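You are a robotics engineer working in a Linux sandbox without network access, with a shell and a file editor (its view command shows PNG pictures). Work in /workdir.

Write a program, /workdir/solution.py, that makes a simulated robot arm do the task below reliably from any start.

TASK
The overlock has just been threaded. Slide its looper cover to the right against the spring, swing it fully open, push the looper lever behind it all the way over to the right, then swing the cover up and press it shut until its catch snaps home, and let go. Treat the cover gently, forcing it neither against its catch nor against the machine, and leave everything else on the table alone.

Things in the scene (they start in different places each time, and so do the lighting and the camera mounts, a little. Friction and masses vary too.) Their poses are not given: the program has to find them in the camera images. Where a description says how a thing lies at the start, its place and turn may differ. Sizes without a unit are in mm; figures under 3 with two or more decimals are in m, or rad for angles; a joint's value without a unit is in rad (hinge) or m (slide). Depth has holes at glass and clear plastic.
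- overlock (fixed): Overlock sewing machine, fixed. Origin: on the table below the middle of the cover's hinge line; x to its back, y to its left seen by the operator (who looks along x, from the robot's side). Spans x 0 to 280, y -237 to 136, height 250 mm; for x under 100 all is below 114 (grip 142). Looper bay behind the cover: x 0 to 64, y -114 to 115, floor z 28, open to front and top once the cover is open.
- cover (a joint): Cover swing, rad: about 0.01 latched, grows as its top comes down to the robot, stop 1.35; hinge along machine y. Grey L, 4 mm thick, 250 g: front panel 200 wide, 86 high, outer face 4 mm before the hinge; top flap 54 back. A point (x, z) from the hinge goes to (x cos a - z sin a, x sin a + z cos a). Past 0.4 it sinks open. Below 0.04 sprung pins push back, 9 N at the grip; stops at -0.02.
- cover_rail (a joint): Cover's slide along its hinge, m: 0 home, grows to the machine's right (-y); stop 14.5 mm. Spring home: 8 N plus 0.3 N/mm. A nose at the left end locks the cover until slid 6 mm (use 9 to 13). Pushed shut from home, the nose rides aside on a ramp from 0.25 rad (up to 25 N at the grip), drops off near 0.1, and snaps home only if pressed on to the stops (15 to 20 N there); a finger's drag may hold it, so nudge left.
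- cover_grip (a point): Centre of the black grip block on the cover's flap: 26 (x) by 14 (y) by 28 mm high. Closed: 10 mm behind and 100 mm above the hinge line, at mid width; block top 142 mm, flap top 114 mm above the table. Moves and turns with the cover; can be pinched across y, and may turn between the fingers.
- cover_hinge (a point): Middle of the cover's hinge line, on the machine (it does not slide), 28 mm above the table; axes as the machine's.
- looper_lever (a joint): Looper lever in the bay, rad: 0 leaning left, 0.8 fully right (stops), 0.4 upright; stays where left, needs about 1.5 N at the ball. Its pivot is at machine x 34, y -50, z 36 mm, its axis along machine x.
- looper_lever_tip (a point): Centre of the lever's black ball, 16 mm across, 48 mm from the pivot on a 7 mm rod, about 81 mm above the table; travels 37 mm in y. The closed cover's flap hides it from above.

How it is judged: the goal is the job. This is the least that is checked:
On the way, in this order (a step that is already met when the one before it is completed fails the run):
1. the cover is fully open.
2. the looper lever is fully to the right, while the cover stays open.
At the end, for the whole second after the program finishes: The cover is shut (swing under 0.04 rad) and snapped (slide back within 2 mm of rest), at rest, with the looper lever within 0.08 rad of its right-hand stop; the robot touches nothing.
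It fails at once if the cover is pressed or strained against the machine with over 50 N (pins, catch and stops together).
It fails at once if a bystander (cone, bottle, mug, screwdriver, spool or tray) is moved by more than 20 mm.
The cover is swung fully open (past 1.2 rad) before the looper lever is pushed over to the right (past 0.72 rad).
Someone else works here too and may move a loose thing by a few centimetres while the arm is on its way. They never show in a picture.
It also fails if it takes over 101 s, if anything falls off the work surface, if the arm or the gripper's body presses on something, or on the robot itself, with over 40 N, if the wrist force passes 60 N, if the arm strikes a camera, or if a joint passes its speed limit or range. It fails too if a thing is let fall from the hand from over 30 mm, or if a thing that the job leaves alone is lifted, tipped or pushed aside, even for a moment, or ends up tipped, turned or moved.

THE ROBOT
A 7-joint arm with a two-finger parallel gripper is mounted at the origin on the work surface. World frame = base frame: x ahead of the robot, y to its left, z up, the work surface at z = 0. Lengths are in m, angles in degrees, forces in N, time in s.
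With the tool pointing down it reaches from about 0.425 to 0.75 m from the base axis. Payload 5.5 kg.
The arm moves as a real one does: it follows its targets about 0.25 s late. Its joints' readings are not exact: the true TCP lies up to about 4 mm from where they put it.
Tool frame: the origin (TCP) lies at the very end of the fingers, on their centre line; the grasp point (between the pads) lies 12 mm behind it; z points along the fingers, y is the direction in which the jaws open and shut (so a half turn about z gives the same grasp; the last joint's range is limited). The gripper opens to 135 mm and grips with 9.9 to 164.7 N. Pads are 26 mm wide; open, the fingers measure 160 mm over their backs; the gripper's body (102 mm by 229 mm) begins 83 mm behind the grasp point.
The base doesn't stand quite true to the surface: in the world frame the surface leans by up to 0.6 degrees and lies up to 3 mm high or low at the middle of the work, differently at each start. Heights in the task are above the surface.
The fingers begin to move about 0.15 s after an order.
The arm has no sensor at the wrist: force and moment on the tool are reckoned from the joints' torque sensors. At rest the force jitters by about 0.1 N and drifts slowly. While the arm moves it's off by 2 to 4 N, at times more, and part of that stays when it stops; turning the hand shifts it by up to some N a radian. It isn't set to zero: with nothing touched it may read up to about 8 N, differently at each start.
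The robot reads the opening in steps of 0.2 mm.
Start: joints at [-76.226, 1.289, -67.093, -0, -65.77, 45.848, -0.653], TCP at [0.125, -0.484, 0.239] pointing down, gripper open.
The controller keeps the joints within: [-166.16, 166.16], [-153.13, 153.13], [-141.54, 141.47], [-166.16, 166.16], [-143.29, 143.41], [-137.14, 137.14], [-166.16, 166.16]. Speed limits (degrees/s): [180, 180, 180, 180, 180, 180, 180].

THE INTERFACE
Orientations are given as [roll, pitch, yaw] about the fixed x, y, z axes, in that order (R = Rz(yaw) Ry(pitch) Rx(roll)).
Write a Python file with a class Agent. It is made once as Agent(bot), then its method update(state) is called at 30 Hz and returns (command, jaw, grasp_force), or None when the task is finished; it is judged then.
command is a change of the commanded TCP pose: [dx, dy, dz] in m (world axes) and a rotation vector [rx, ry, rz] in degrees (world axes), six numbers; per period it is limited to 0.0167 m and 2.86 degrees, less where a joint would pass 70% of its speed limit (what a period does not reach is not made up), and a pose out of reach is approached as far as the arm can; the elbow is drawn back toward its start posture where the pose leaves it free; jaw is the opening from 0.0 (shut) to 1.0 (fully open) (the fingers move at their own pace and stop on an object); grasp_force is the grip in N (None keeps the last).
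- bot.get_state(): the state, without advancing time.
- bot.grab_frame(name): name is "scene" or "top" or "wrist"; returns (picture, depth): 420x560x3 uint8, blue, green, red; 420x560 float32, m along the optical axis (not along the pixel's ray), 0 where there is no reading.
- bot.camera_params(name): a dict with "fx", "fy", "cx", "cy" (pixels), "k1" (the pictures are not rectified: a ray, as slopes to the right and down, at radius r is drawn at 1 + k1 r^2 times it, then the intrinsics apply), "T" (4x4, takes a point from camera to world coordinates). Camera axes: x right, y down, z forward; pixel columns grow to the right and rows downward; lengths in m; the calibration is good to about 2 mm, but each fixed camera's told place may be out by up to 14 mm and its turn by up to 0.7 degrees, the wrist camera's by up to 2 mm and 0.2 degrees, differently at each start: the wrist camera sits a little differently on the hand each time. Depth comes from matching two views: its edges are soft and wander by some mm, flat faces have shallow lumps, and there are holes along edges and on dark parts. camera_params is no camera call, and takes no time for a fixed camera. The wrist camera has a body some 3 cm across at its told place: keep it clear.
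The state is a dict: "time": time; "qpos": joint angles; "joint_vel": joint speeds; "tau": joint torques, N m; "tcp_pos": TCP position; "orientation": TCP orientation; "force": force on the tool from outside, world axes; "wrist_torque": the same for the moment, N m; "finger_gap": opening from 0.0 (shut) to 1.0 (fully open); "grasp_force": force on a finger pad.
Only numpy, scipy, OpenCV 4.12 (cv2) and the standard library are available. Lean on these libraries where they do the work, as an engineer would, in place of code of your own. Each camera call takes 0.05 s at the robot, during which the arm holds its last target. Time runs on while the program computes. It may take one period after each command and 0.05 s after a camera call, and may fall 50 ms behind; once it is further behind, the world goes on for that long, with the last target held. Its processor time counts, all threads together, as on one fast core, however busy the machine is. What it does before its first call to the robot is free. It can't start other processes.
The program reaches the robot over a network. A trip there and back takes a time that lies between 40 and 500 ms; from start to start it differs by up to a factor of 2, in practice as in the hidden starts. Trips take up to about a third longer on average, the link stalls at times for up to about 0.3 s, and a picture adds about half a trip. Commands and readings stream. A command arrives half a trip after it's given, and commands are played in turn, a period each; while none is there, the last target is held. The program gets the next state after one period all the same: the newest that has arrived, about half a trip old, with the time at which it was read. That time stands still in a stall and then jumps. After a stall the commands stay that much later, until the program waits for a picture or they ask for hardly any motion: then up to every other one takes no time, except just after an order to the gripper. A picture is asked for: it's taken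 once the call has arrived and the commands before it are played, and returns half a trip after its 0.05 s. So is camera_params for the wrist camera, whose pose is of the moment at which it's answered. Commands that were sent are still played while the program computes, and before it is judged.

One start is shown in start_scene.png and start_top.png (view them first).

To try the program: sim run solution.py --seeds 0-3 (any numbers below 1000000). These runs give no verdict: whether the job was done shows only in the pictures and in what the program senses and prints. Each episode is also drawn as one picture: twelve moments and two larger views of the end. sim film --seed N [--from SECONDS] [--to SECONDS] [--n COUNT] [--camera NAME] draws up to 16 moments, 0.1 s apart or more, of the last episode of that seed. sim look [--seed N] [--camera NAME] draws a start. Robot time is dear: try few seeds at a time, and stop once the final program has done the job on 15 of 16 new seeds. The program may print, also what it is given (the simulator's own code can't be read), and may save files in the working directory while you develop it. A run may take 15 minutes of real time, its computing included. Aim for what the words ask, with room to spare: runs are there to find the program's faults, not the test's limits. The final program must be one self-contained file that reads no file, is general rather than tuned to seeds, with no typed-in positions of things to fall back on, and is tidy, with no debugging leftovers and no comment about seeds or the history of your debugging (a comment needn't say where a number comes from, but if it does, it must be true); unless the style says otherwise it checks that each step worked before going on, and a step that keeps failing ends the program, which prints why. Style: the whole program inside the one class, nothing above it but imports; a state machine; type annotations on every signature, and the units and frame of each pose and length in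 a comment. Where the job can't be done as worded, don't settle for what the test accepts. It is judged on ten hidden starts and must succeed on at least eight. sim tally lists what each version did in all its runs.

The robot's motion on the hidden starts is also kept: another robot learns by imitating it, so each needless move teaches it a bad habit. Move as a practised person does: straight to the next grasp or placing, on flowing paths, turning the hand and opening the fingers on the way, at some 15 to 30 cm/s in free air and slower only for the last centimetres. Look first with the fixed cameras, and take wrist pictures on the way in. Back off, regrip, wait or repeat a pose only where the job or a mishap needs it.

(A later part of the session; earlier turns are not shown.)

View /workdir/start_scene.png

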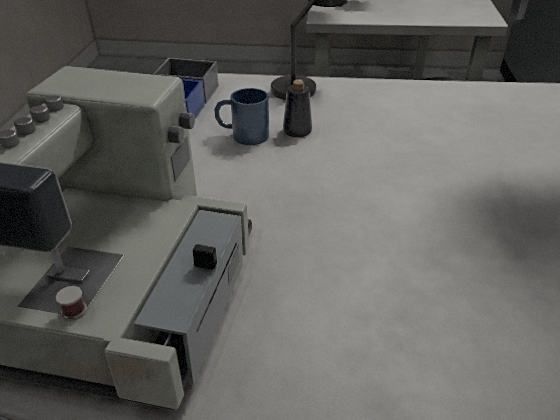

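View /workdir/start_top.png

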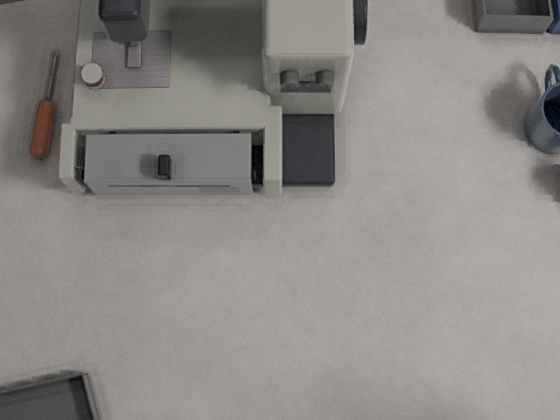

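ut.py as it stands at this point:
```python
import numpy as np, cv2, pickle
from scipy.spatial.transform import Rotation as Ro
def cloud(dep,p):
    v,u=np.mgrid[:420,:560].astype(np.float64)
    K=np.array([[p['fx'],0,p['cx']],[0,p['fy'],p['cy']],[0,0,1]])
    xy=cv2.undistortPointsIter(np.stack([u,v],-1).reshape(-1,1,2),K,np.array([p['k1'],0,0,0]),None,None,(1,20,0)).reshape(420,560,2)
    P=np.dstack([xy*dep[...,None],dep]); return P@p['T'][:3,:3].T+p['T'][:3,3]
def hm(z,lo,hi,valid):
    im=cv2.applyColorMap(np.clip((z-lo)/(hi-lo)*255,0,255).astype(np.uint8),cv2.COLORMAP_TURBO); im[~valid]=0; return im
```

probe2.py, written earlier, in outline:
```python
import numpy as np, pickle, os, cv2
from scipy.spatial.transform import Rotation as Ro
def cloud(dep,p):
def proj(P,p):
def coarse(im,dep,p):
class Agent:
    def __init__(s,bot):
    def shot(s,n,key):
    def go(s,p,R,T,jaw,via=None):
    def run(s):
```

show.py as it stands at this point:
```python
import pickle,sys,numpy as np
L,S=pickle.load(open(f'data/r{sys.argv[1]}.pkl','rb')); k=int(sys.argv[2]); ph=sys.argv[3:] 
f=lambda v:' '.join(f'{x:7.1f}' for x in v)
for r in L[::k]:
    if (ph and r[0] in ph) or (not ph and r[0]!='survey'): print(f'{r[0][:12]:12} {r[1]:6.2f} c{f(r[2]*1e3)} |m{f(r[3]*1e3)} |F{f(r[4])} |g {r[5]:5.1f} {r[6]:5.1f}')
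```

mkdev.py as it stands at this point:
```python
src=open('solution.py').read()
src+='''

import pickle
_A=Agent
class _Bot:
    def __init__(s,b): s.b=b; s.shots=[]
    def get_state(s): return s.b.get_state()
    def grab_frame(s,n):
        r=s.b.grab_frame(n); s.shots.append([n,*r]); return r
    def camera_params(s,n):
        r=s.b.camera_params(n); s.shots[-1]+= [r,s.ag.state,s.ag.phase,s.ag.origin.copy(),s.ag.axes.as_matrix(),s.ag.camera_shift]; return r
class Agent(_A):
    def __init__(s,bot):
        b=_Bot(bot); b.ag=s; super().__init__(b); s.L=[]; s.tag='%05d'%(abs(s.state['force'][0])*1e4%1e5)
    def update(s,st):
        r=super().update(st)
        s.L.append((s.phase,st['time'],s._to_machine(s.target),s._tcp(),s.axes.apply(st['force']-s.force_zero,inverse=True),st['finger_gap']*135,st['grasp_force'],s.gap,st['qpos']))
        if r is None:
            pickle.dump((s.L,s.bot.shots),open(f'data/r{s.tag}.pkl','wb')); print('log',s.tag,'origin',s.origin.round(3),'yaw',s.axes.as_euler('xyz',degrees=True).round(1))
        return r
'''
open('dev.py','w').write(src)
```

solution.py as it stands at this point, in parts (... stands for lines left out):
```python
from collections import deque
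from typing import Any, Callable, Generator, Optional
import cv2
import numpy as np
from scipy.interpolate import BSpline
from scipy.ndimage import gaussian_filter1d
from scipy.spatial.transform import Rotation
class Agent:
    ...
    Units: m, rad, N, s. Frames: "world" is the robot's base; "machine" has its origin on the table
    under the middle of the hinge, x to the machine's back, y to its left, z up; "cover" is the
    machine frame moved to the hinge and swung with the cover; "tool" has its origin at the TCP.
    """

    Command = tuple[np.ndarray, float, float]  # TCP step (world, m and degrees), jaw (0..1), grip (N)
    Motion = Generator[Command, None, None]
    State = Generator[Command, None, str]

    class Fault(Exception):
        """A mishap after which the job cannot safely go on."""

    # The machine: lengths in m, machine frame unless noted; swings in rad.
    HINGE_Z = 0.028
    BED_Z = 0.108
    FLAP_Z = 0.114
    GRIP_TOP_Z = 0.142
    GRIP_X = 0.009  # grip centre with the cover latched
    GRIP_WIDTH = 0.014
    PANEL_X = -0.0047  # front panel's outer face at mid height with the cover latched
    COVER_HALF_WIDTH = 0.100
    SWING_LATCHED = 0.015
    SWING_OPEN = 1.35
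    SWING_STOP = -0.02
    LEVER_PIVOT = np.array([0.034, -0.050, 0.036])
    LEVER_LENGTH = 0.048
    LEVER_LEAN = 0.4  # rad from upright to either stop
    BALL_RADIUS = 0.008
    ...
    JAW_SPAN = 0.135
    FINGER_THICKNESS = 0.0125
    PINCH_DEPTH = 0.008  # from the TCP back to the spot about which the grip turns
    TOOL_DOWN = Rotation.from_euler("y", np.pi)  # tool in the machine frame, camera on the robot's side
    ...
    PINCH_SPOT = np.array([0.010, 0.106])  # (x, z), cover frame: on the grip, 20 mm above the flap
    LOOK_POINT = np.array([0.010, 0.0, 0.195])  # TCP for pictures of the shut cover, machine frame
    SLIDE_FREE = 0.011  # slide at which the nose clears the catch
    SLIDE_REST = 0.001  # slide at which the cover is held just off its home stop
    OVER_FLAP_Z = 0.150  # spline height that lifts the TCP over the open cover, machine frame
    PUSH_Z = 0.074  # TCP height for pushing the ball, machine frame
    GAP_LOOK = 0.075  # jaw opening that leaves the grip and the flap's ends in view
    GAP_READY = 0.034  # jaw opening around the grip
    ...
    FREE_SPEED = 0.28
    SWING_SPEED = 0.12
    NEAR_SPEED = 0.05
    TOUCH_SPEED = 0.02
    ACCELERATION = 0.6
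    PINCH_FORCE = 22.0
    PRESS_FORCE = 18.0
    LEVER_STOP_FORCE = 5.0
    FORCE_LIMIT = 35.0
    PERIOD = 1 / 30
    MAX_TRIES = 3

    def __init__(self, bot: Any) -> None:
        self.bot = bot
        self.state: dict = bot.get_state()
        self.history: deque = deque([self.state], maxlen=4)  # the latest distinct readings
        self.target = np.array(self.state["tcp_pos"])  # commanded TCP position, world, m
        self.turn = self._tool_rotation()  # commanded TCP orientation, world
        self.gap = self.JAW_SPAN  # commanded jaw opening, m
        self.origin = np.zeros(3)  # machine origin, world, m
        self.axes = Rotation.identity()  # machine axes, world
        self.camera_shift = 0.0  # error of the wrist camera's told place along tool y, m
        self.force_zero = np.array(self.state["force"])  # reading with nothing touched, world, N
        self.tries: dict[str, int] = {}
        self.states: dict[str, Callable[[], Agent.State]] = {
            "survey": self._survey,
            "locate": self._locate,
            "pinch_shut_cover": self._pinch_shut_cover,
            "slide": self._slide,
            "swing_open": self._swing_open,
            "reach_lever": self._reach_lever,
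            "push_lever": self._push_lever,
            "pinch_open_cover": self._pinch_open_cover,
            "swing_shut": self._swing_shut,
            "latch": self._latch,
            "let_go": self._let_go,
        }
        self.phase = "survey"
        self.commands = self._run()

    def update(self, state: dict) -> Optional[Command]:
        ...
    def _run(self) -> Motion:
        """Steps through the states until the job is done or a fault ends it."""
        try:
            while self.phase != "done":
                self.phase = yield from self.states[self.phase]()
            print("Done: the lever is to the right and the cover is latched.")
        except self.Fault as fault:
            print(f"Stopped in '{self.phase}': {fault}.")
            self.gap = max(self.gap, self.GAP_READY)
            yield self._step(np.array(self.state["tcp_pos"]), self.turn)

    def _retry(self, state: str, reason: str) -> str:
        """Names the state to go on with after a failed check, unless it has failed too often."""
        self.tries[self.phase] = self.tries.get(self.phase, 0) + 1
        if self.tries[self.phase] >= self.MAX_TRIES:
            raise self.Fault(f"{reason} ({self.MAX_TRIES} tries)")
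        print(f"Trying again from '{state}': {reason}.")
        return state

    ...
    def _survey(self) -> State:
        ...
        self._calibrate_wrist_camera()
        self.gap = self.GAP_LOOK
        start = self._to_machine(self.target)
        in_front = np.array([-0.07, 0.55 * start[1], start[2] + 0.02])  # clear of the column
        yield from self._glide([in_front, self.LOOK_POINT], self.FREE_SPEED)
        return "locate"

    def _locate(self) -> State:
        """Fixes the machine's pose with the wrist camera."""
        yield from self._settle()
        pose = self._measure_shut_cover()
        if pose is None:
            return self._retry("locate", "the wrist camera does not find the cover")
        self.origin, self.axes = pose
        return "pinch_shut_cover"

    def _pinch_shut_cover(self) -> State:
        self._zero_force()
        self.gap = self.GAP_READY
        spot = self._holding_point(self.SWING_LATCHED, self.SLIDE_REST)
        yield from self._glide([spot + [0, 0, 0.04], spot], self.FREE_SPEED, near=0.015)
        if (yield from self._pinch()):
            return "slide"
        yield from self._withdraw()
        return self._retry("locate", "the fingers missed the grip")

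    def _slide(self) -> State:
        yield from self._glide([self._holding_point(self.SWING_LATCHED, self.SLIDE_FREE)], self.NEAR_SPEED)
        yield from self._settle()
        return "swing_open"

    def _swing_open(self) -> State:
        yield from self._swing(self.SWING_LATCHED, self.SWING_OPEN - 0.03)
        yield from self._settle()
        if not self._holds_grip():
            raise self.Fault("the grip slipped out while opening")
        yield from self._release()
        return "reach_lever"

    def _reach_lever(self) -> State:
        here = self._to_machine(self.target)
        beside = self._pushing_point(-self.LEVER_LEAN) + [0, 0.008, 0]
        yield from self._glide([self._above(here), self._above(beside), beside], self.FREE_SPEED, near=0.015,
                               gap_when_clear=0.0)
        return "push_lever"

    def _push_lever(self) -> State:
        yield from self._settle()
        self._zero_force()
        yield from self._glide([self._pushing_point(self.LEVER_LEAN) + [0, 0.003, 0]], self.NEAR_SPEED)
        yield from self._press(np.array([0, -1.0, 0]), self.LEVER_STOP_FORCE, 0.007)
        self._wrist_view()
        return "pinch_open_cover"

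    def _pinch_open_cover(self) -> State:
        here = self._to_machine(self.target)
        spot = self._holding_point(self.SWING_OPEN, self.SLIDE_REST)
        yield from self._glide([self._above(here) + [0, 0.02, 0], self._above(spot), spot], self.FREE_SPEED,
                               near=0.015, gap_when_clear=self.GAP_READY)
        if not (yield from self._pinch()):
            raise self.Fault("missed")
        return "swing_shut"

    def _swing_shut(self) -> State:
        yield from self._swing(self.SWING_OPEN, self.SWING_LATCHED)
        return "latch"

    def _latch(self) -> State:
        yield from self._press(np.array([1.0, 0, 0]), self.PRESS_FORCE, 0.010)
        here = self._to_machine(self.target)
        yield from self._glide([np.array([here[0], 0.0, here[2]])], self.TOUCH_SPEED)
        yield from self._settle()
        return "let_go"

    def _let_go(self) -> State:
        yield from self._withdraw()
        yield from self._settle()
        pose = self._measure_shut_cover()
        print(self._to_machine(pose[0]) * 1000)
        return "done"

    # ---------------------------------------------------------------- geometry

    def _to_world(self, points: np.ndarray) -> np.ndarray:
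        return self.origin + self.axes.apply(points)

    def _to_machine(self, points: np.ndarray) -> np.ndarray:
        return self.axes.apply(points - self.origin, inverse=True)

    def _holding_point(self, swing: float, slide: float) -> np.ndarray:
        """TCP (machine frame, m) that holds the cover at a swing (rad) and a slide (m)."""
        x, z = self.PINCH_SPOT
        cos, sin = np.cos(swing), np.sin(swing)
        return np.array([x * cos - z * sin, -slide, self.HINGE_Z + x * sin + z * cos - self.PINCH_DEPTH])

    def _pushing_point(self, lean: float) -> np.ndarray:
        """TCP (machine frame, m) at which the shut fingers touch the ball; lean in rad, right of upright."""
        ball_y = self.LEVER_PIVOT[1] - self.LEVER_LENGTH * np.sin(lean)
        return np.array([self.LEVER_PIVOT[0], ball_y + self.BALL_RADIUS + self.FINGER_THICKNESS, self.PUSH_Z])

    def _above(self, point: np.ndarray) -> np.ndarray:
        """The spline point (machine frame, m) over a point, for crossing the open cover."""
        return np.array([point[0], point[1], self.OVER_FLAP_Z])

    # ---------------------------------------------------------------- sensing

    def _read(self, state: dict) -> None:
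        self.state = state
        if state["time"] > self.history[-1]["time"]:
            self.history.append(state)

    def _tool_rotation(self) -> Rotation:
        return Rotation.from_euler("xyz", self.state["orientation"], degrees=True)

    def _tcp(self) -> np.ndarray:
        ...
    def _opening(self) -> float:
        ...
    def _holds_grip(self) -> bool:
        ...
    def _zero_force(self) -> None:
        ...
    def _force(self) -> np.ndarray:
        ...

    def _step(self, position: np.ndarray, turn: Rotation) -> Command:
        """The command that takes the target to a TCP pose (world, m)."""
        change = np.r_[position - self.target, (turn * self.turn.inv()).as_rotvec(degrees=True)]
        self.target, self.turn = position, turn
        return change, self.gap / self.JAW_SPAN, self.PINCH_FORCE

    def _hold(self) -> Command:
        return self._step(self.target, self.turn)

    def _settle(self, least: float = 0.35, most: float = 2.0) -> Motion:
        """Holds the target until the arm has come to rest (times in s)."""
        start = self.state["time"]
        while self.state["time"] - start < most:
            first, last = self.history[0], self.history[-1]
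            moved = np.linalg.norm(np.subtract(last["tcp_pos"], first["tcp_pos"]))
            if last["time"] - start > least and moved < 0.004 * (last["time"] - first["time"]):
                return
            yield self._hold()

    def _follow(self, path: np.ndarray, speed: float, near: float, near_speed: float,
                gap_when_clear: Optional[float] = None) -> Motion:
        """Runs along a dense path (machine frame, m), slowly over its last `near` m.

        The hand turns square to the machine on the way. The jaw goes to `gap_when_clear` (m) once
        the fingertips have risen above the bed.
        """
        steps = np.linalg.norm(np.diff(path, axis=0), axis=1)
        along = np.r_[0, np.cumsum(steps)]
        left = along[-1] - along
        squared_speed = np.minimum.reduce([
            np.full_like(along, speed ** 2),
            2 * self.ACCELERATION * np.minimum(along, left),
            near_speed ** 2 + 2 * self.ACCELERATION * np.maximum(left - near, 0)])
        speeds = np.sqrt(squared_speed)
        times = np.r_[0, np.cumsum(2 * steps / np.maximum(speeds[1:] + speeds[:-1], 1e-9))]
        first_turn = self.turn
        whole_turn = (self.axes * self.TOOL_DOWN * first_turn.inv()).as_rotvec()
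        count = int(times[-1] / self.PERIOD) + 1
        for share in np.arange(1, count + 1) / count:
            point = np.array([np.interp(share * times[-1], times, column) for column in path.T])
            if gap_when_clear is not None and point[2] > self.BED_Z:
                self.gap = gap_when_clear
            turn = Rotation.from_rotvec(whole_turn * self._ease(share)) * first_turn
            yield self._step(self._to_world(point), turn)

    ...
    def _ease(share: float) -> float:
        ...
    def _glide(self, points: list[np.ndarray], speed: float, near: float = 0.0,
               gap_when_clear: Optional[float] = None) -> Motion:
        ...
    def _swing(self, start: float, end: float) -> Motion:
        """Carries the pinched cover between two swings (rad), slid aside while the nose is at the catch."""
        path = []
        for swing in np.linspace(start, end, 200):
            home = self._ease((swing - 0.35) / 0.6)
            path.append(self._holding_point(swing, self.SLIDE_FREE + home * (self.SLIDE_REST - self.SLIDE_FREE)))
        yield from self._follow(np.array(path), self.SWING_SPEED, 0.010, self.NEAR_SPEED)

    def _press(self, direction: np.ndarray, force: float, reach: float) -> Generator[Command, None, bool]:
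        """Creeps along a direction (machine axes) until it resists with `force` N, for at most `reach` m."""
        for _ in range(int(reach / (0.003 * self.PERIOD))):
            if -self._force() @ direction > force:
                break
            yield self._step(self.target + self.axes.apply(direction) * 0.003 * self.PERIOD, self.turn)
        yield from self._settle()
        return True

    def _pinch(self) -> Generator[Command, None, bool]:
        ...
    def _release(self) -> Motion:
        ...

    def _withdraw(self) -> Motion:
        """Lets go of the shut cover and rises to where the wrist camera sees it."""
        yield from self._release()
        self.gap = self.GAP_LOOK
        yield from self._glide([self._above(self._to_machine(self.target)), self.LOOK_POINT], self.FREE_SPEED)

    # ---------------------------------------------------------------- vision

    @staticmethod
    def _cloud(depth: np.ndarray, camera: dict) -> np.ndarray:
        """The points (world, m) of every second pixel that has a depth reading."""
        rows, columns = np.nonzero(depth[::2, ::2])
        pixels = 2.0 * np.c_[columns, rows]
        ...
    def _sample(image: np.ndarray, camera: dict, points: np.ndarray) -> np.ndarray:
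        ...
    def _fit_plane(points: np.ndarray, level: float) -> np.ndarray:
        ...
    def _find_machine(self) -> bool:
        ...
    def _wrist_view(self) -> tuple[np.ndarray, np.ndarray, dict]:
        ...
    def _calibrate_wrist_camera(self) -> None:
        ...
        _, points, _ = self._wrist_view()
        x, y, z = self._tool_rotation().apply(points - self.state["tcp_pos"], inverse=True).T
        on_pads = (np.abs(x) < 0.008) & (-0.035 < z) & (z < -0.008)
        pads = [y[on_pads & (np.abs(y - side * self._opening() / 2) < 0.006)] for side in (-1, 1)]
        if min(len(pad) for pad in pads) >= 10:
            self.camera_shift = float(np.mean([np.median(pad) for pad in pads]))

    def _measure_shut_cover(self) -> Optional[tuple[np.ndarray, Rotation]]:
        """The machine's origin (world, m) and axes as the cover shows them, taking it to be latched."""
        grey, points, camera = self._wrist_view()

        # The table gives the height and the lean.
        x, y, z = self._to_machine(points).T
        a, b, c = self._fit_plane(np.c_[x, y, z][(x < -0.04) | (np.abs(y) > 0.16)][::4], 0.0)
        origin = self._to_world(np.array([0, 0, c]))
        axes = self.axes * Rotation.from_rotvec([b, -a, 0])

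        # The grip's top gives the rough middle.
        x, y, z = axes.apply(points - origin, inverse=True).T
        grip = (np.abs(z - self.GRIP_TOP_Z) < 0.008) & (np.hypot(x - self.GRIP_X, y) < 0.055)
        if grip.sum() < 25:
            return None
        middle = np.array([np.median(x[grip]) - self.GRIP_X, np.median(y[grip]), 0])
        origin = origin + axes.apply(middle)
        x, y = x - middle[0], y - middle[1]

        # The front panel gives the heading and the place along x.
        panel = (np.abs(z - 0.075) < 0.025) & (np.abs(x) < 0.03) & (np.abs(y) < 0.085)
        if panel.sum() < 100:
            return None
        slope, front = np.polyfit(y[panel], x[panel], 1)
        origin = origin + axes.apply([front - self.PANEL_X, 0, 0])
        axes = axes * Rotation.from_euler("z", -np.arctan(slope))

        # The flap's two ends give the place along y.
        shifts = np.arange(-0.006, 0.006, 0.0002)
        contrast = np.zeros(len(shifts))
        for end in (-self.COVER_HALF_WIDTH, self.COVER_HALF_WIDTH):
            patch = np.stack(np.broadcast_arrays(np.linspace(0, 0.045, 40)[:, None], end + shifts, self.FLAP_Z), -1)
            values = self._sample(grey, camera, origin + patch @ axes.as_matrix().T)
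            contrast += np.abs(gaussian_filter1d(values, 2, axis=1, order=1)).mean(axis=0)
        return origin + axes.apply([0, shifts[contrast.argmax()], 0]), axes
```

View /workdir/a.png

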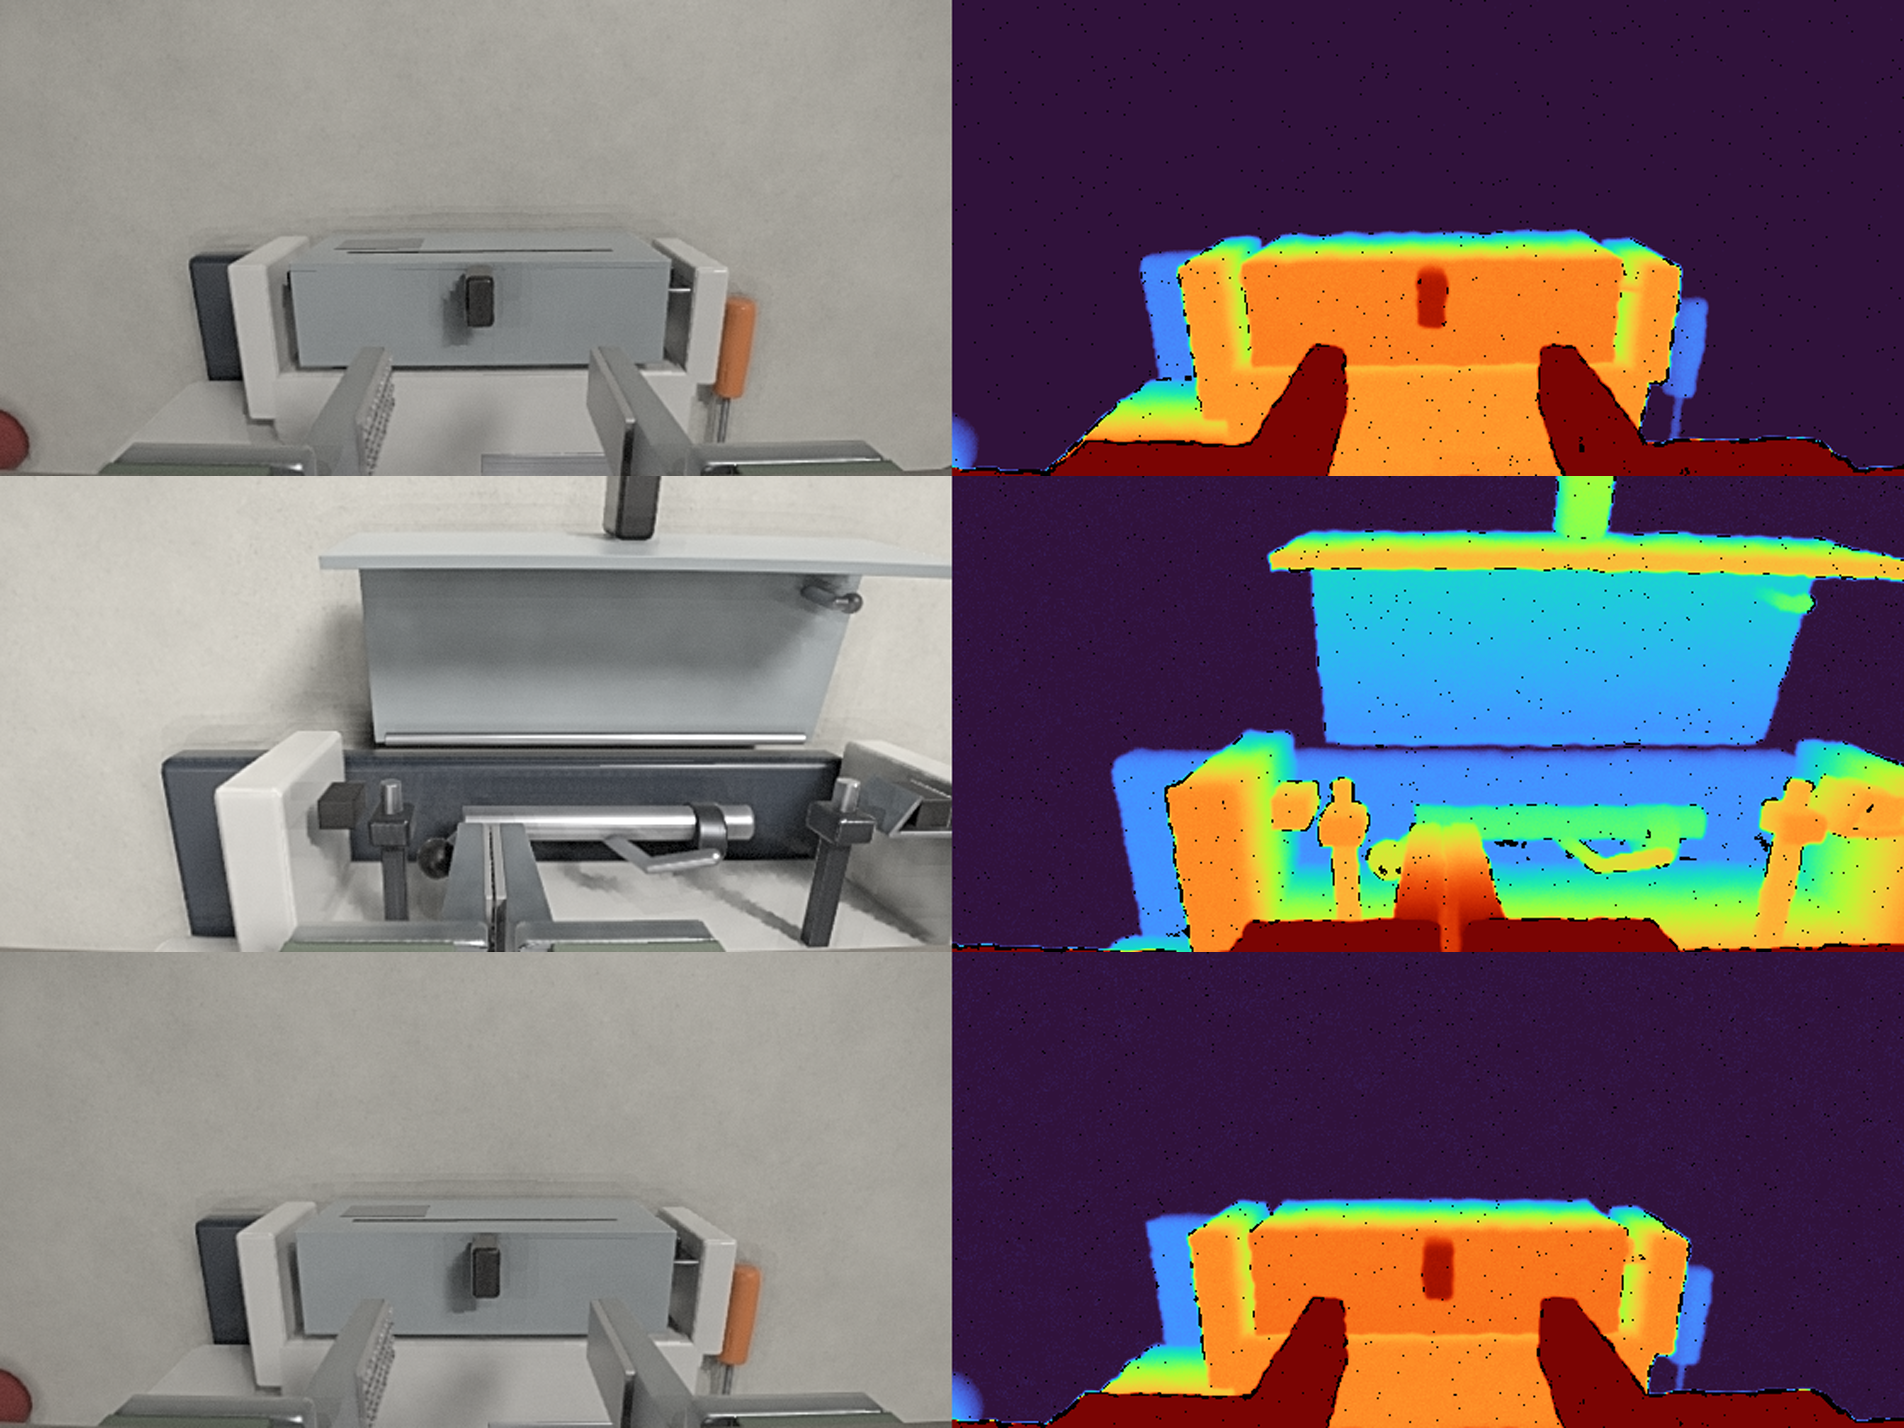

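```bash
cd /workdir; cat > v6.py <<'E'
from ut import *
from probe2 import proj
from scipy.ndimage import gaussian_filter1d
from scipy.signal import find_peaks
np.set_printoptions(suppress=True,linewidth=220,precision=1)
L,S=pickle.load(open('data/r22301.pkl','rb'))
s=S[3];Q=((cloud(s[2],s[3])-s[6])@s[7])[s[2]>0]*1e3
print('y\\x',np.arange(10,58,4))
for y in range(-36,48,4):
    print(y,[int(np.percentile(q[:,2],90)) if len(q) else 0 for x in range(10,58,4) for q in [Q[(abs(Q[:,0]-x)<2)&(abs(Q[:,1]-y)<2)&(Q[:,2]<110)]]])
o,R=S[3][6],S[3][7]
for s in (S[2],S[4]):
    Q=((cloud(s[2],s[3])-o)@R)[s[2]>0]*1e3
    for sg in(1,-1): print('cheek z',np.median(Q[(abs(Q[:,0]-25)<15)&(abs(Q[:,1]-sg*125)<5),2]))
    f=Q[(abs(Q[:,2]-114)<6)&(abs(Q[:,0]-25)<20)&(abs(abs(Q[:,1])-55)<35)]; print('slope',np.polyfit(f[:,0],f[:,2],1)*[1e3,1])
    g=cv2.cvtColor(s[1],6).astype(np.float32); ys=np.arange(-.15,.15,.0002)
    for z in(.108,.114):
        P=np.stack(np.broadcast_arrays(np.linspace(0.005,.045,40)[:,None],ys,z),-1)@R.T+o; uv=proj(P,s[3]).astype(np.float32)
        e=abs(gaussian_filter1d(cv2.remap(g,uv,None,1),2,axis=1,order=1)).mean(0); k=find_peaks(e,height=2,distance=10)[0]; print(z,[(round(float(ys[i])*1e3,1),int(e[i])) for i in k])
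E
python3 v6.py
```

```text
y\x [10 14 18 22 26 30 34 38 42 46 50 54]
-36 [25, 28, 28, 107, 71, 32, 0, 0, 0, 0, 0, 0]
-32 [24, 28, 28, 58, 62, 73, 100, 83, 51, 0, 0, 0]
-28 [23, 28, 29, 58, 61, 62, 62, 57, 93, 98, 68, 59]
-24 [24, 28, 29, 58, 61, 62, 62, 55, 109, 39, 93, 71]
-20 [23, 28, 29, 58, 61, 63, 62, 57, 0, 39, 0, 29]
-16 [24, 27, 28, 57, 61, 62, 61, 56, 0, 42, 29, 29]
-12 [24, 28, 28, 58, 61, 62, 62, 56, 0, 102, 88, 29]
-8 [24, 28, 29, 59, 61, 62, 62, 55, 109, 100, 71, 29]
-4 [25, 28, 29, 58, 61, 62, 62, 56, 47, 40, 69, 28]
0 [25, 27, 29, 58, 62, 62, 66, 65, 109, 34, 39, 28]
4 [25, 28, 28, 56, 61, 63, 78, 71, 107, 102, 34, 28]
8 [24, 28, 28, 56, 62, 62, 87, 84, 73, 103, 73, 31]
12 [23, 28, 29, 58, 62, 88, 89, 83, 77, 63, 78, 40]
16 [24, 28, 29, 58, 61, 90, 90, 84, 99, 64, 0, 76]
20 [24, 28, 28, 58, 62, 92, 91, 79, 71, 104, 40, 55]
24 [24, 27, 28, 58, 92, 92, 89, 84, 62, 35, 57, 53]
28 [23, 27, 28, 57, 94, 94, 88, 83, 68, 65, 94, 44]
32 [25, 28, 29, 58, 94, 89, 78, 79, 59, 66, 51, 102]
36 [26, 28, 29, 60, 64, 67, 75, 65, 57, 50, 45, 54]
40 [25, 28, 29, 62, 65, 68, 69, 0, 72, 0, 60, 32]
44 [25, 28, 28, 61, 65, 67, 69, 74, 0, 0, 55, 81]
cheek z 110.40064866291642
cheek z 110.45789835593781
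slope [ 18.1 114.4]
0.108 [(-136.6, 13), (-115.2, 5), (-108.0, 4), (-102.4, 9), (-7.4, 3), (7.4, 6), (103.0, 8), (116.6, 7), (135.4, 8)]
0.114 [(-133.6, 13), (-112.8, 5), (-105.8, 4), (-100.2, 9), (-7.4, 3), (7.4, 5), (100.8, 8), (114.0, 7), (132.6, 9)]
cheek z 110.46272397106208
cheek z 110.59000659362907
slope [ 26.5 114.4]
0.108 [(-136.6, 12), (-115.4, 5), (-109.0, 5), (-104.2, 9), (-8.6, 4), (6.2, 7), (101.4, 8), (116.4, 5), (135.4, 10)]
0.114 [(-133.8, 12), (-113.0, 5), (-106.8, 6), (-102.2, 9), (-8.4, 4), (6.0, 7), (99.2, 8), (113.8, 5), (132.4, 10), (148.4, 2)]
```

```bash
cd /workdir; python3 show.py 22301 1 push_lever | sed -n '36,48p'; cat > v7.py <<'E'
from ut import *
from probe2 import proj
L,S=pickle.load(open('data/r22301.pkl','rb'))
s=S[3];o,R=s[6],s[7]
W=(cloud(s[2],s[3])-o)@R*1e3
k=5;x0,y0=230,200
im=cv2.resize(s[1][y0:320,x0:460],None,fx=k*1.4,fy=k*1.4,interpolation=cv2.INTER_CUBIC);k*=1.4
for u,v in((358,257),(365,261),(372,264),(379,268),(385,270),(395,268),(410,266),(420,264),(255,266)):
    cv2.circle(im,(int((u-x0+.5)*k),int((v-y0+.5)*k)),3,(0,0,255),-1); print(u,v,W[v,u].round(1))
cv2.imwrite('a.png',im)
E
python3 v7.py; sim film --seed 0 --from 11.2 --to 13.4 --n 6 --camera wrist
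```

View /workdir/a.png

```text
push_lever    12.74 c   34.0   -25.7    74.0 |m   34.7    -6.9    72.2 |F   -0.0     1.2     0.5 |g   0.5   0.0
push_lever    12.76 c   34.0   -27.3    74.0 |m   34.7    -7.5    71.9 |F   -0.0     1.4     0.6 |g   0.5   0.0
push_lever    12.79 c   34.0   -29.0    74.0 |m   34.8    -8.8    71.2 |F    0.7     1.2    -0.5 |g   0.5   0.0
push_lever    12.84 c   34.0   -30.7    74.0 |m   34.8   -10.9    70.4 |F    0.5     0.2    -0.3 |g   0.5   0.0
push_lever    12.88 c   34.0   -32.3    74.0 |m   34.5   -12.5    70.5 |F    0.3    -0.4    -0.2 |g   0.5   0.0
push_lever    12.90 c   34.0   -34.0    74.0 |m   34.4   -13.7    70.6 |F    0.1    -0.2    -0.5 |g   0.5   0.0
push_lever    12.94 c   34.0   -35.6    74.0 |m   34.2   -15.7    71.1 |F    0.4    -0.2    -0.1 |g   0.5   0.0
push_lever    12.97 c   34.0   -37.3    74.0 |m   34.2   -17.3    71.6 |F    1.2     0.1    -0.1 |g   0.5   0.0
push_lever    13.01 c   34.0   -39.0    74.0 |m   34.2   -18.8    72.1 |F    0.2     2.7     0.9 |g   0.5   0.8
push_lever    13.04 c   34.0   -40.6    74.0 |m   34.2   -20.3    72.5 |F   -0.3     2.4     1.3 |g   0.5   1.1
push_lever    13.07 c   34.0   -42.3    74.0 |m   34.2   -21.9    73.0 |F   -0.7     3.4     3.0 |g   0.5   1.2
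push_lever    13.11 c   34.0   -43.9    74.0 |m   34.3   -23.5    73.4 |F   -1.1     2.6     1.9 |g   0.5   1.1
push_lever    13.15 c   34.0   -44.9    74.0 |m   34.4   -25.5    73.7 |F   -0.2     2.8     1.5 |g   0.5   1.0
358 257 [38.7  1.9 59.5]
365 261 [36.3  3.9 71. ]
372 264 [34.1  6.  80.1]
379 268 [33.9  8.8 86.2]
385 270 [33.8 11.7 89.1]
395 268 [31.7 17.3 90.7]
410 266 [29.5 25.7 92.5]
420 264 [26.3 30.  96.2]
255 266 [ 32.  -69.1  87.1]
picture: /workdir/pics/part_0_0.png
```

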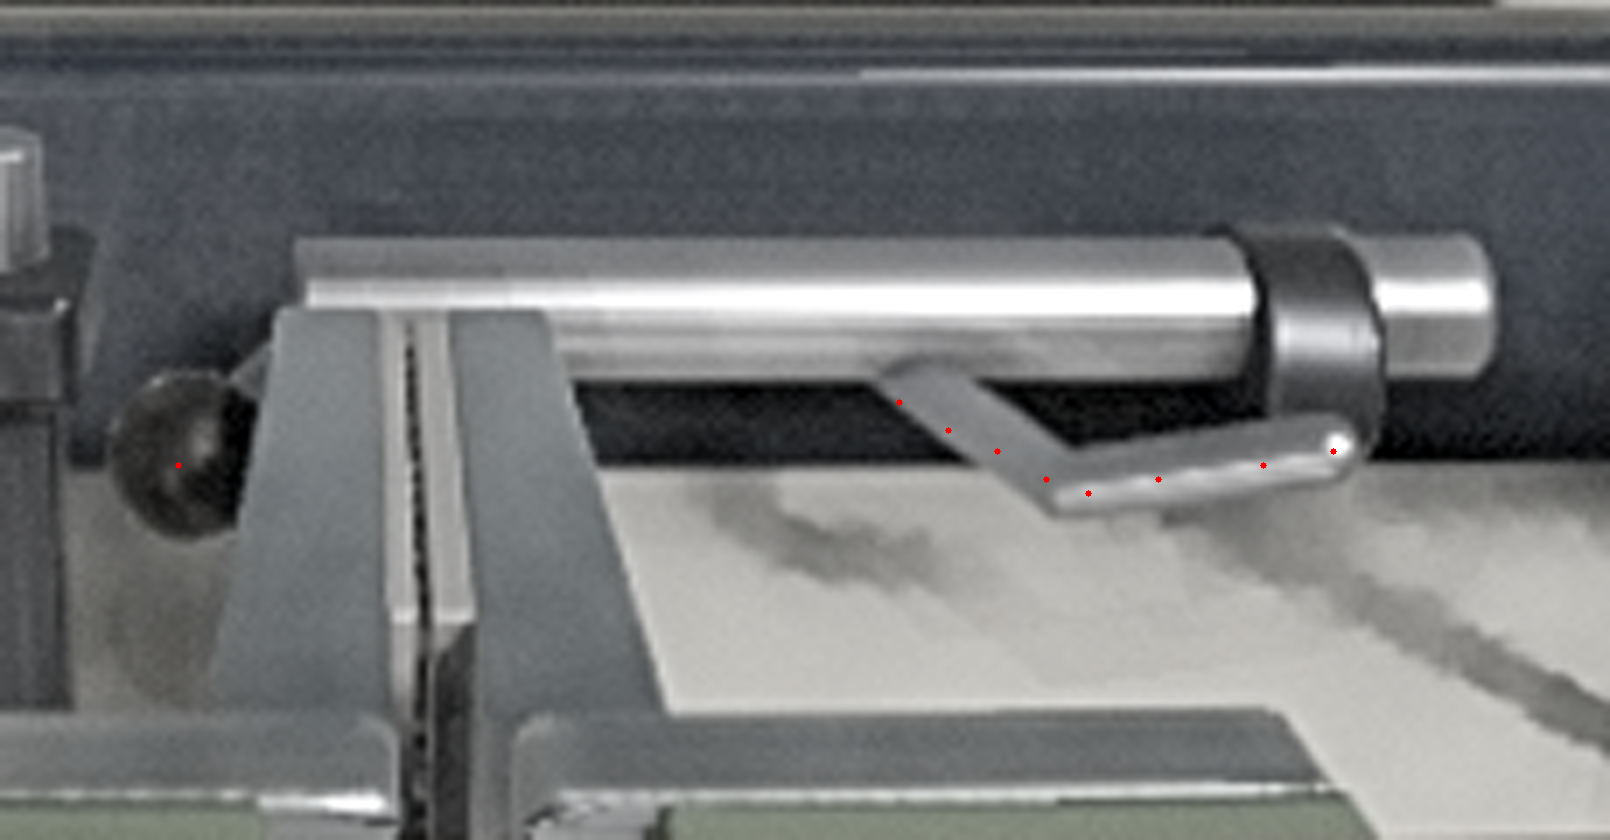

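```bash
cd /workdir; cat > edit.py <<'E'
s=open('solution.py').read()
def cut(a,b,new):
    global s
    i=s.index(a); j=s.index(b,i) if b else len(s); s=s[:i]+new+s[j:]
def rep(a,b):
    global s
    assert s.count(a)==1,a; s=s.replace(a,b)
rep("    State = Generator[Command, None, str]\n","    Check = Generator[Command, None, bool]  # a motion that tells whether it worked\n    State = Generator[Command, None, str]\n")
cut("    # The machine: lengths","    def __init__",'''    # The machine: lengths in m, machine frame; swings in rad.
    HINGE_Z = 0.028
    BED_Z = 0.110  # top of the bed and of the two cheeks beside the cover
    FLAP_Z = 0.114
    GRIP_TOP_Z = 0.142
    GRIP_X = 0.009  # grip centre with the cover latched
    GRIP_WIDTH = 0.014
    PANEL_X = -0.0047  # front panel's outer face at mid height with the cover latched
    FLAP_EDGES_Y = (-0.100, 0.100)
    CHEEK_EDGES_Y = (-0.135, -0.114, 0.115, 0.135)
    SWING_LATCHED = 0.015
    SWING_OPEN = 1.35
    SWING_STOP = -0.02
    BALL_X = 0.034
    BALL_LEFT_Y = -0.0313  # ball centre with the lever at its left stop
    BALL_RIGHT_Y = -0.0687  # and at its right stop
    BALL_RADIUS = 0.008
    BACK, LEFT, UP = np.eye(3)  # the machine's axes

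    # The hand: lengths in m, tool frame.
    JAW_SPAN = 0.135
    FINGER_THICKNESS = 0.0125
    PINCH_DEPTH = 0.008  # from the TCP back to the spot about which the grip turns
    TOOL_DOWN = Rotation.from_euler("y", np.pi)  # tool in the machine frame, camera on the robot's side

    # The plan: lengths in m, machine frame unless noted.
    PINCH_SPOT = np.array([0.010, 0.106])  # (x, z), cover frame: on the grip, 20 mm above the flap
    LOOK_POINT = np.array([0.010, 0.0, 0.195])  # TCP for pictures of the shut cover
    SLIDE_FREE = 0.0125  # commanded slide that clears the catch; the arm gives about 2 mm to the spring
    SLIDE_REST = 0.001  # slide that holds the cover just off its home stop
    OVER_FLAP_Z = 0.150  # spline height that lifts the TCP over the open cover
    PUSH_Z = 0.076  # TCP height for pushing the ball
    BALL_CLEARANCE = 0.003  # beside the ball on the way down; the looper stands close on the other side
    GAP_LOOK = 0.075  # jaw opening that leaves the grip and the flap's ends in view
    GAP_READY = 0.034  # jaw opening around the grip

    # Speeds in m/s, acceleration in m/s^2, forces in N, period in s.
    FREE_SPEED = 0.28
    SWING_SPEED = 0.13
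    NEAR_SPEED = 0.06
    TOUCH_SPEED = 0.025
    LEAD_GROWTH = 0.0015
    ACCELERATION = 0.6
    LIGHT_PINCH = 16.0  # lets the grip turn between the pads
    FIRM_PINCH = 28.0  # carries the press on the stops
    PRESS_FORCE = 14.0  # on top of the cover's drag: more than the pins alone give
    STOP_FORCE = 4.0  # tells that the lever or the slide has met its stop
    FORCE_LIMIT = 38.0
    PERIOD = 1 / 30
    MAX_TRIES = 3

''')
rep("        self.origin = np.zeros(3)","        self.pinch_force = self.LIGHT_PINCH  # commanded grip, N\n        self.origin = np.zeros(3)")
rep("        self.force_zero = np.array(","        self.home_offset = 0.0  # latched flap's place between the cheeks, machine y, m\n        self.cover_pose = (self.SWING_LATCHED, 0.0)  # shut cover's last seen swing (rad) and slide (m)\n        self.force_zero = np.array(")
rep('''            "let_go": self._let_go,
''','''            "let_go": self._let_go,
            "pinch_ajar_cover": self._pinch_ajar_cover,
''')
rep('''            yield self._step(np.array(self.state["tcp_pos"]), self.turn)
''','''            yield from self._glide([self._tcp()], self.NEAR_SPEED)  # takes the load off
''')
rep('''            self.gap = max(self.gap, self.GAP_READY)
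''','''            if self._holds_grip():
                self.gap = self.GAP_READY
''')
rep('''                self.phase = yield from self.states[self.phase]()
''','''                self.phase = yield from self._guarded(self.states[self.phase]())
''')
rep('''    def _retry(''','''    def _guarded(self, state: State) -> State:
        """Runs a state for as long as the force on the hand stays gentle."""
        while np.linalg.norm(self._force()) < self.FORCE_LIMIT:
            try:
                yield next(state)
            except StopIteration as end:
                return end.value
        raise self.Fault(f"the hand met {np.linalg.norm(self._force()):.0f} N")

    def _retry(''')
cut("    def _locate(","    # ---------------------------------------------------------------- geometry",'''    def _locate(self) -> State:
        """Fixes the machine's pose with the wrist camera."""
        yield from self._settle()
        if not self._refine_machine():
            return self._retry("locate", "the wrist camera does not find the shut cover")
        self._zero_force()
        return "pinch_shut_cover"

    def _pinch_shut_cover(self) -> State:
        if (yield from self._pinch_from_above(self.SWING_LATCHED, self.SLIDE_REST)):
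            return "slide"
        yield from self._withdraw()
        return self._retry("locate", "the fingers missed the grip")

    def _slide(self) -> State:
        """Slides the cover right, against its spring, until the nose is clear of the catch."""
        yield from self._glide([self._holding_point(self.SWING_LATCHED, self.SLIDE_FREE)], self.NEAR_SPEED)
        slid = yield from self._lean(-self.LEFT, 0.003, self.SLIDE_FREE + 0.002, lambda: self._tcp()[1] < -0.008)
        if slid and self._holds_grip():
            return "swing_open"
        yield from self._withdraw()
        return self._retry("locate", "the cover did not slide")

    def _swing_open(self) -> State:
        """Lowers the cover to just above its open stop, on to which it sinks."""
        yield from self._swing(self.SWING_LATCHED, self.SWING_OPEN - 0.02)
        if (yield from self._arrive(0.009)) and self._holds_grip():
            yield from self._release()
            return "reach_lever"
        yield from self._withdraw()
        return self._retry("locate", "the cover did not come open with the hand")

    def _reach_lever(self) -> State:
        """Crosses the open cover and brings the shut fingers down on the ball's left."""
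        beside = self._pushing_point(self.BALL_LEFT_Y + self.BALL_CLEARANCE)
        yield from self._cross_to(beside, gap=0.0)
        if not (yield from self._arrive(0.012)) or self._opening() > 0.003:
            raise self.Fault("the shut fingers did not get into the bay")
        return "push_lever"

    def _push_lever(self) -> State:
        """Pushes the ball until the lever's stop is felt where it belongs."""
        end = self._pushing_point(self.BALL_RIGHT_Y)
        yield from self._glide([end], self.NEAR_SPEED)
        drag = self._force()[1]

        def at_stop() -> bool:
            return self._tcp()[1] < end[1] + 0.003 and self._force()[1] - drag > self.STOP_FORCE

        if (yield from self._lean(-self.LEFT, 0.001, -end[1] + 0.006, at_stop)):
            return "pinch_open_cover"
        return self._retry("reach_lever", "the lever's stop was not felt")

    def _pinch_open_cover(self) -> State:
        spot = self._holding_point(self.SWING_OPEN, self.SLIDE_REST)
        yield from self._cross_to(spot, gap=self.GAP_READY)
        if (yield from self._pinch()):
            return "swing_shut"
        yield from self._release()
        return self._retry("pinch_open_cover", "the fingers missed the open cover's grip")

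    def _swing_shut(self) -> State:
        yield from self._swing(self.SWING_OPEN, self.SWING_STOP)
        if self._holds_grip():
            return "latch"
        yield from self._release()
        return self._retry("pinch_open_cover", "the grip slipped out on the way up")

    def _latch(self) -> State:
        """Presses the cover on to its stops, then goes left with the spring until it is home."""
        self.pinch_force = self.FIRM_PINCH
        stop_x = self._holding_point(self.SWING_STOP, 0.0)[0]
        drag = self._force()[0]

        def on_stops() -> bool:
            return self._tcp()[0] > stop_x - 0.004 and drag - self._force()[0] > self.PRESS_FORCE

        def home() -> bool:
            return self._tcp()[1] > -0.002 and self._force()[1] < -self.STOP_FORCE

        if (yield from self._lean(self.BACK, 0.006, stop_x + 0.012, on_stops)):
            yield from self._glide([self._to_machine(self.target) * [1, 0, 1]], self.NEAR_SPEED)
            yield from self._lean(self.LEFT, 0.004, 0.003, home)
        return "let_go"

    def _let_go(self) -> State:
        """Withdraws and looks whether the catch holds."""
        yield from self._withdraw()
        yield from self._settle()
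        self.cover_pose = swing, slide = self._measure_latch()
        report = f"swing {swing:.3f} rad, slide {1000 * slide:.1f} mm"
        if swing < 0.033 and slide < 0.0012:
            print(f"Cover seen latched: {report}.")
            return "done"
        return self._retry("pinch_ajar_cover", f"the catch is not home ({report})")

    def _pinch_ajar_cover(self) -> State:
        if (yield from self._pinch_from_above(*self.cover_pose)):
            return "latch"
        return self._retry("let_go", "the fingers missed the unlatched cover's grip")

''')
cut("    def _pushing_point","    def _above",'''    def _pushing_point(self, ball_y: float) -> np.ndarray:
        """TCP (machine frame, m) at which the shut fingers touch a ball centred at a machine y (m)."""
        return np.array([self.BALL_X, ball_y + self.BALL_RADIUS + self.FINGER_THICKNESS, self.PUSH_Z])

''')
rep("self.gap / self.JAW_SPAN, self.PINCH_FORCE","self.gap / self.JAW_SPAN, self.pinch_force")
cut("    def _hold(","    def _follow",'''    def _await(self, done: Callable[[], bool], timeout: float = 2.0) -> Check:
        """Holds the target until `done`, for at most `timeout` s."""
        start = self.state["time"]
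        while not done():
            if self.state["time"] - start > timeout:
                return False
            yield self._step(self.target, self.turn)
        return True

    def _arrive(self, distance: float) -> Check:
        """Lets the arm catch up to within a distance (m) of its target."""
        return (yield from self._await(lambda: np.linalg.norm(self.state["tcp_pos"] - self.target) < distance))

    def _settle(self) -> Motion:
        """Lets the arm come to rest for a picture."""
        def at_rest() -> bool:
            first, last = self.history[0], self.history[-1]
            return np.linalg.norm(last["tcp_pos"] - first["tcp_pos"]) <= 0.012 * (last["time"] - first["time"])

        yield from self._arrive(0.004)
        yield from self._await(at_rest)

''')
cut("    def _press(","    # ---------------------------------------------------------------- vision",'''    def _cross_to(self, point: np.ndarray, gap: float) -> Motion:
        """Arches over the open cover and down to a point (machine frame, m), setting the jaw gap (m).

        It leaves toward the machine's middle, which takes the fingers off the ball before they rise.
        """
        here = self._to_machine(self.target)
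        leave = here + [0, -0.25 * here[1], 0.01]
        yield from self._glide([leave, self._above(leave), self._above(point), point], self.FREE_SPEED, 0.015, gap)

    def _lean(self, direction: np.ndarray, lead: float, limit: float, done: Callable[[], bool]) -> Check:
        """Presses along a machine axis until `done`; gives up past the coordinate `limit` (m) along it.

        The target is kept only a slowly growing `lead` (m) ahead of the measured TCP, so the arm's
        own give bounds the force however late the readings are.
        """
        start = self.state["time"]
        while not done():
            elapsed = self.state["time"] - start
            if elapsed > 4.0 or self._tcp() @ direction > limit:
                return False
            room = (self._tcp() - self._to_machine(self.target)) @ direction + lead + self.LEAD_GROWTH * elapsed
            advance = np.clip(room, 0, self.TOUCH_SPEED * self.PERIOD)
            yield self._step(self.target + self.axes.apply(advance * direction), self.turn)
        return True

    def _pinch_from_above(self, swing: float, slide: float) -> Check:
        """Goes down on the grip of the nearly shut cover (swing in rad, slide in m) and pinches it."""
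        self.gap = self.GAP_READY
        spot = self._holding_point(swing, slide)
        yield from self._glide([spot + 0.04 * self.UP, spot], self.FREE_SPEED, near=0.015)
        return (yield from self._pinch())

    def _pinch(self) -> Check:
        """Shuts the fingers as the arm arrives; tells whether they hold the grip."""
        if not (yield from self._arrive(0.005)):
            return False
        self._zero_force()
        self.gap, self.pinch_force = 0.0, self.LIGHT_PINCH
        closed = yield from self._await(
            lambda: self.state["grasp_force"] > 0.5 * self.LIGHT_PINCH and self._opening() < self.GRIP_WIDTH + 0.003)
        return closed and self._holds_grip()

    def _release(self) -> Motion:
        self.gap = self.GAP_READY
        if not (yield from self._await(lambda: self._opening() > self.GRIP_WIDTH + 0.002)):
            raise self.Fault("the fingers do not open")

    def _withdraw(self) -> Motion:
        """Lets go of the cover and rises to where the wrist camera sees it."""
        yield from self._release()
        self.gap = self.GAP_LOOK
        yield from self._glide([self._above(self._to_machine(self.target)), self.LOOK_POINT], self.FREE_SPEED)

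''')
rep('''    def _measure_shut_cover(self) -> Optional[tuple[np.ndarray, Rotation]]:
        """The machine's origin (world, m) and axes as the cover shows them, taking it to be latched."""''','''    def _refine_machine(self) -> bool:
        """Sets the machine's pose from a wrist picture of the latched cover."""''')
s=s.replace("            return None\n","            return False\n")
cut("        origin = origin + axes.apply([front",None,'''        self.origin = origin + axes.apply([front - self.PANEL_X, 0, 0])
        self.axes = axes * Rotation.from_euler("z", -np.arctan(slope))

        # The flap's two ends give the place along y.
        shift = self._edge_shift(grey, camera, self.FLAP_EDGES_Y, self.FLAP_Z, (-0.006, 0.006))
        self.origin = self._to_world(shift * self.LEFT)
        self.home_offset = -self._edge_shift(grey, camera, self.CHEEK_EDGES_Y, self.BED_Z, (-0.003, 0.003))
        return True

    def _edge_shift(self, grey: np.ndarray, camera: dict, edges_y: tuple[float, ...], z: float,
                    span: tuple[float, float]) -> float:
        """The shift within `span` that best lays edges along x on the picture's (all machine frame, m)."""
        shifts = np.arange(*span, 0.0002)
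        contrast = np.zeros(len(shifts))
        for y in edges_y:
            patch = np.stack(np.broadcast_arrays(np.linspace(0.005, 0.045, 40)[:, None], y + shifts, z), axis=-1)
            values = self._sample(grey, camera, self._to_world(patch.reshape(-1, 3)).reshape(patch.shape))
            contrast += np.abs(gaussian_filter1d(values, 3, axis=1, order=1)).mean(axis=0)
        return float(shifts[contrast.argmax()])

    def _measure_latch(self) -> tuple[float, float]:
        """The nearly shut cover's swing (rad) from its flap's slope, and its slide (m) from the cheeks."""
        grey, points, camera = self._wrist_view()
        x, y, z = self._to_machine(points).T
        flap = (np.abs(z - self.FLAP_Z) < 0.012) & (np.abs(x - 0.022) < 0.018) & (np.abs(np.abs(y) - 0.055) < 0.033)
        if flap.sum() < 200:
            raise self.Fault("the cover is not seen anywhere near shut")
        swing = np.arctan(self._fit_plane(np.c_[x, y, z][flap], self.FLAP_Z)[0])
        cheeks = self._edge_shift(grey, camera, self.CHEEK_EDGES_Y, self.BED_Z, (-0.003, 0.003))
        ends = self._edge_shift(grey, camera, self.FLAP_EDGES_Y, self.FLAP_Z, (-0.009, 0.004))
        return float(swing), self.home_offset - (ends - cheeks)
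''')
open('solution.py','w').write(s)
E
python3 edit.py; python3 mkdev.py; sim run dev.py --seeds 0-1
```

```text
seed 0: ran (22.43 s)
  peaks (forces smoothed over 0.04 s; joint_speed as a share of its limit): {'wrist_N': 32.46, 'joint_speed': 0.22}
  printed:
    Cover seen latched: swing 0.016 rad, slide -0.0 mm.
    Done: the lever is to the right and the cover is latched.
    log 22301 origin [ 0.59  -0.011  0.005] yaw [  0.1   0.1 -23.5]
seed 1: ran (22.8 s)
  peaks (forces smoothed over 0.04 s; joint_speed as a share of its limit): {'wrist_N': 33.6, 'joint_speed': 0.23}
  printed:
    Cover seen latched: swing 0.020 rad, slide -0.2 mm.
    Done: the lever is to the right and the cover is latched.
    log 01178 origin [0.607 0.094 0.003] yaw [ -0.2   0.4 -10.8]
seed 0 drawn, picture: /workdir/pics/film_12_0.png
seed 1 drawn, picture: /workdir/pics/film_12_1.png
2 run
```

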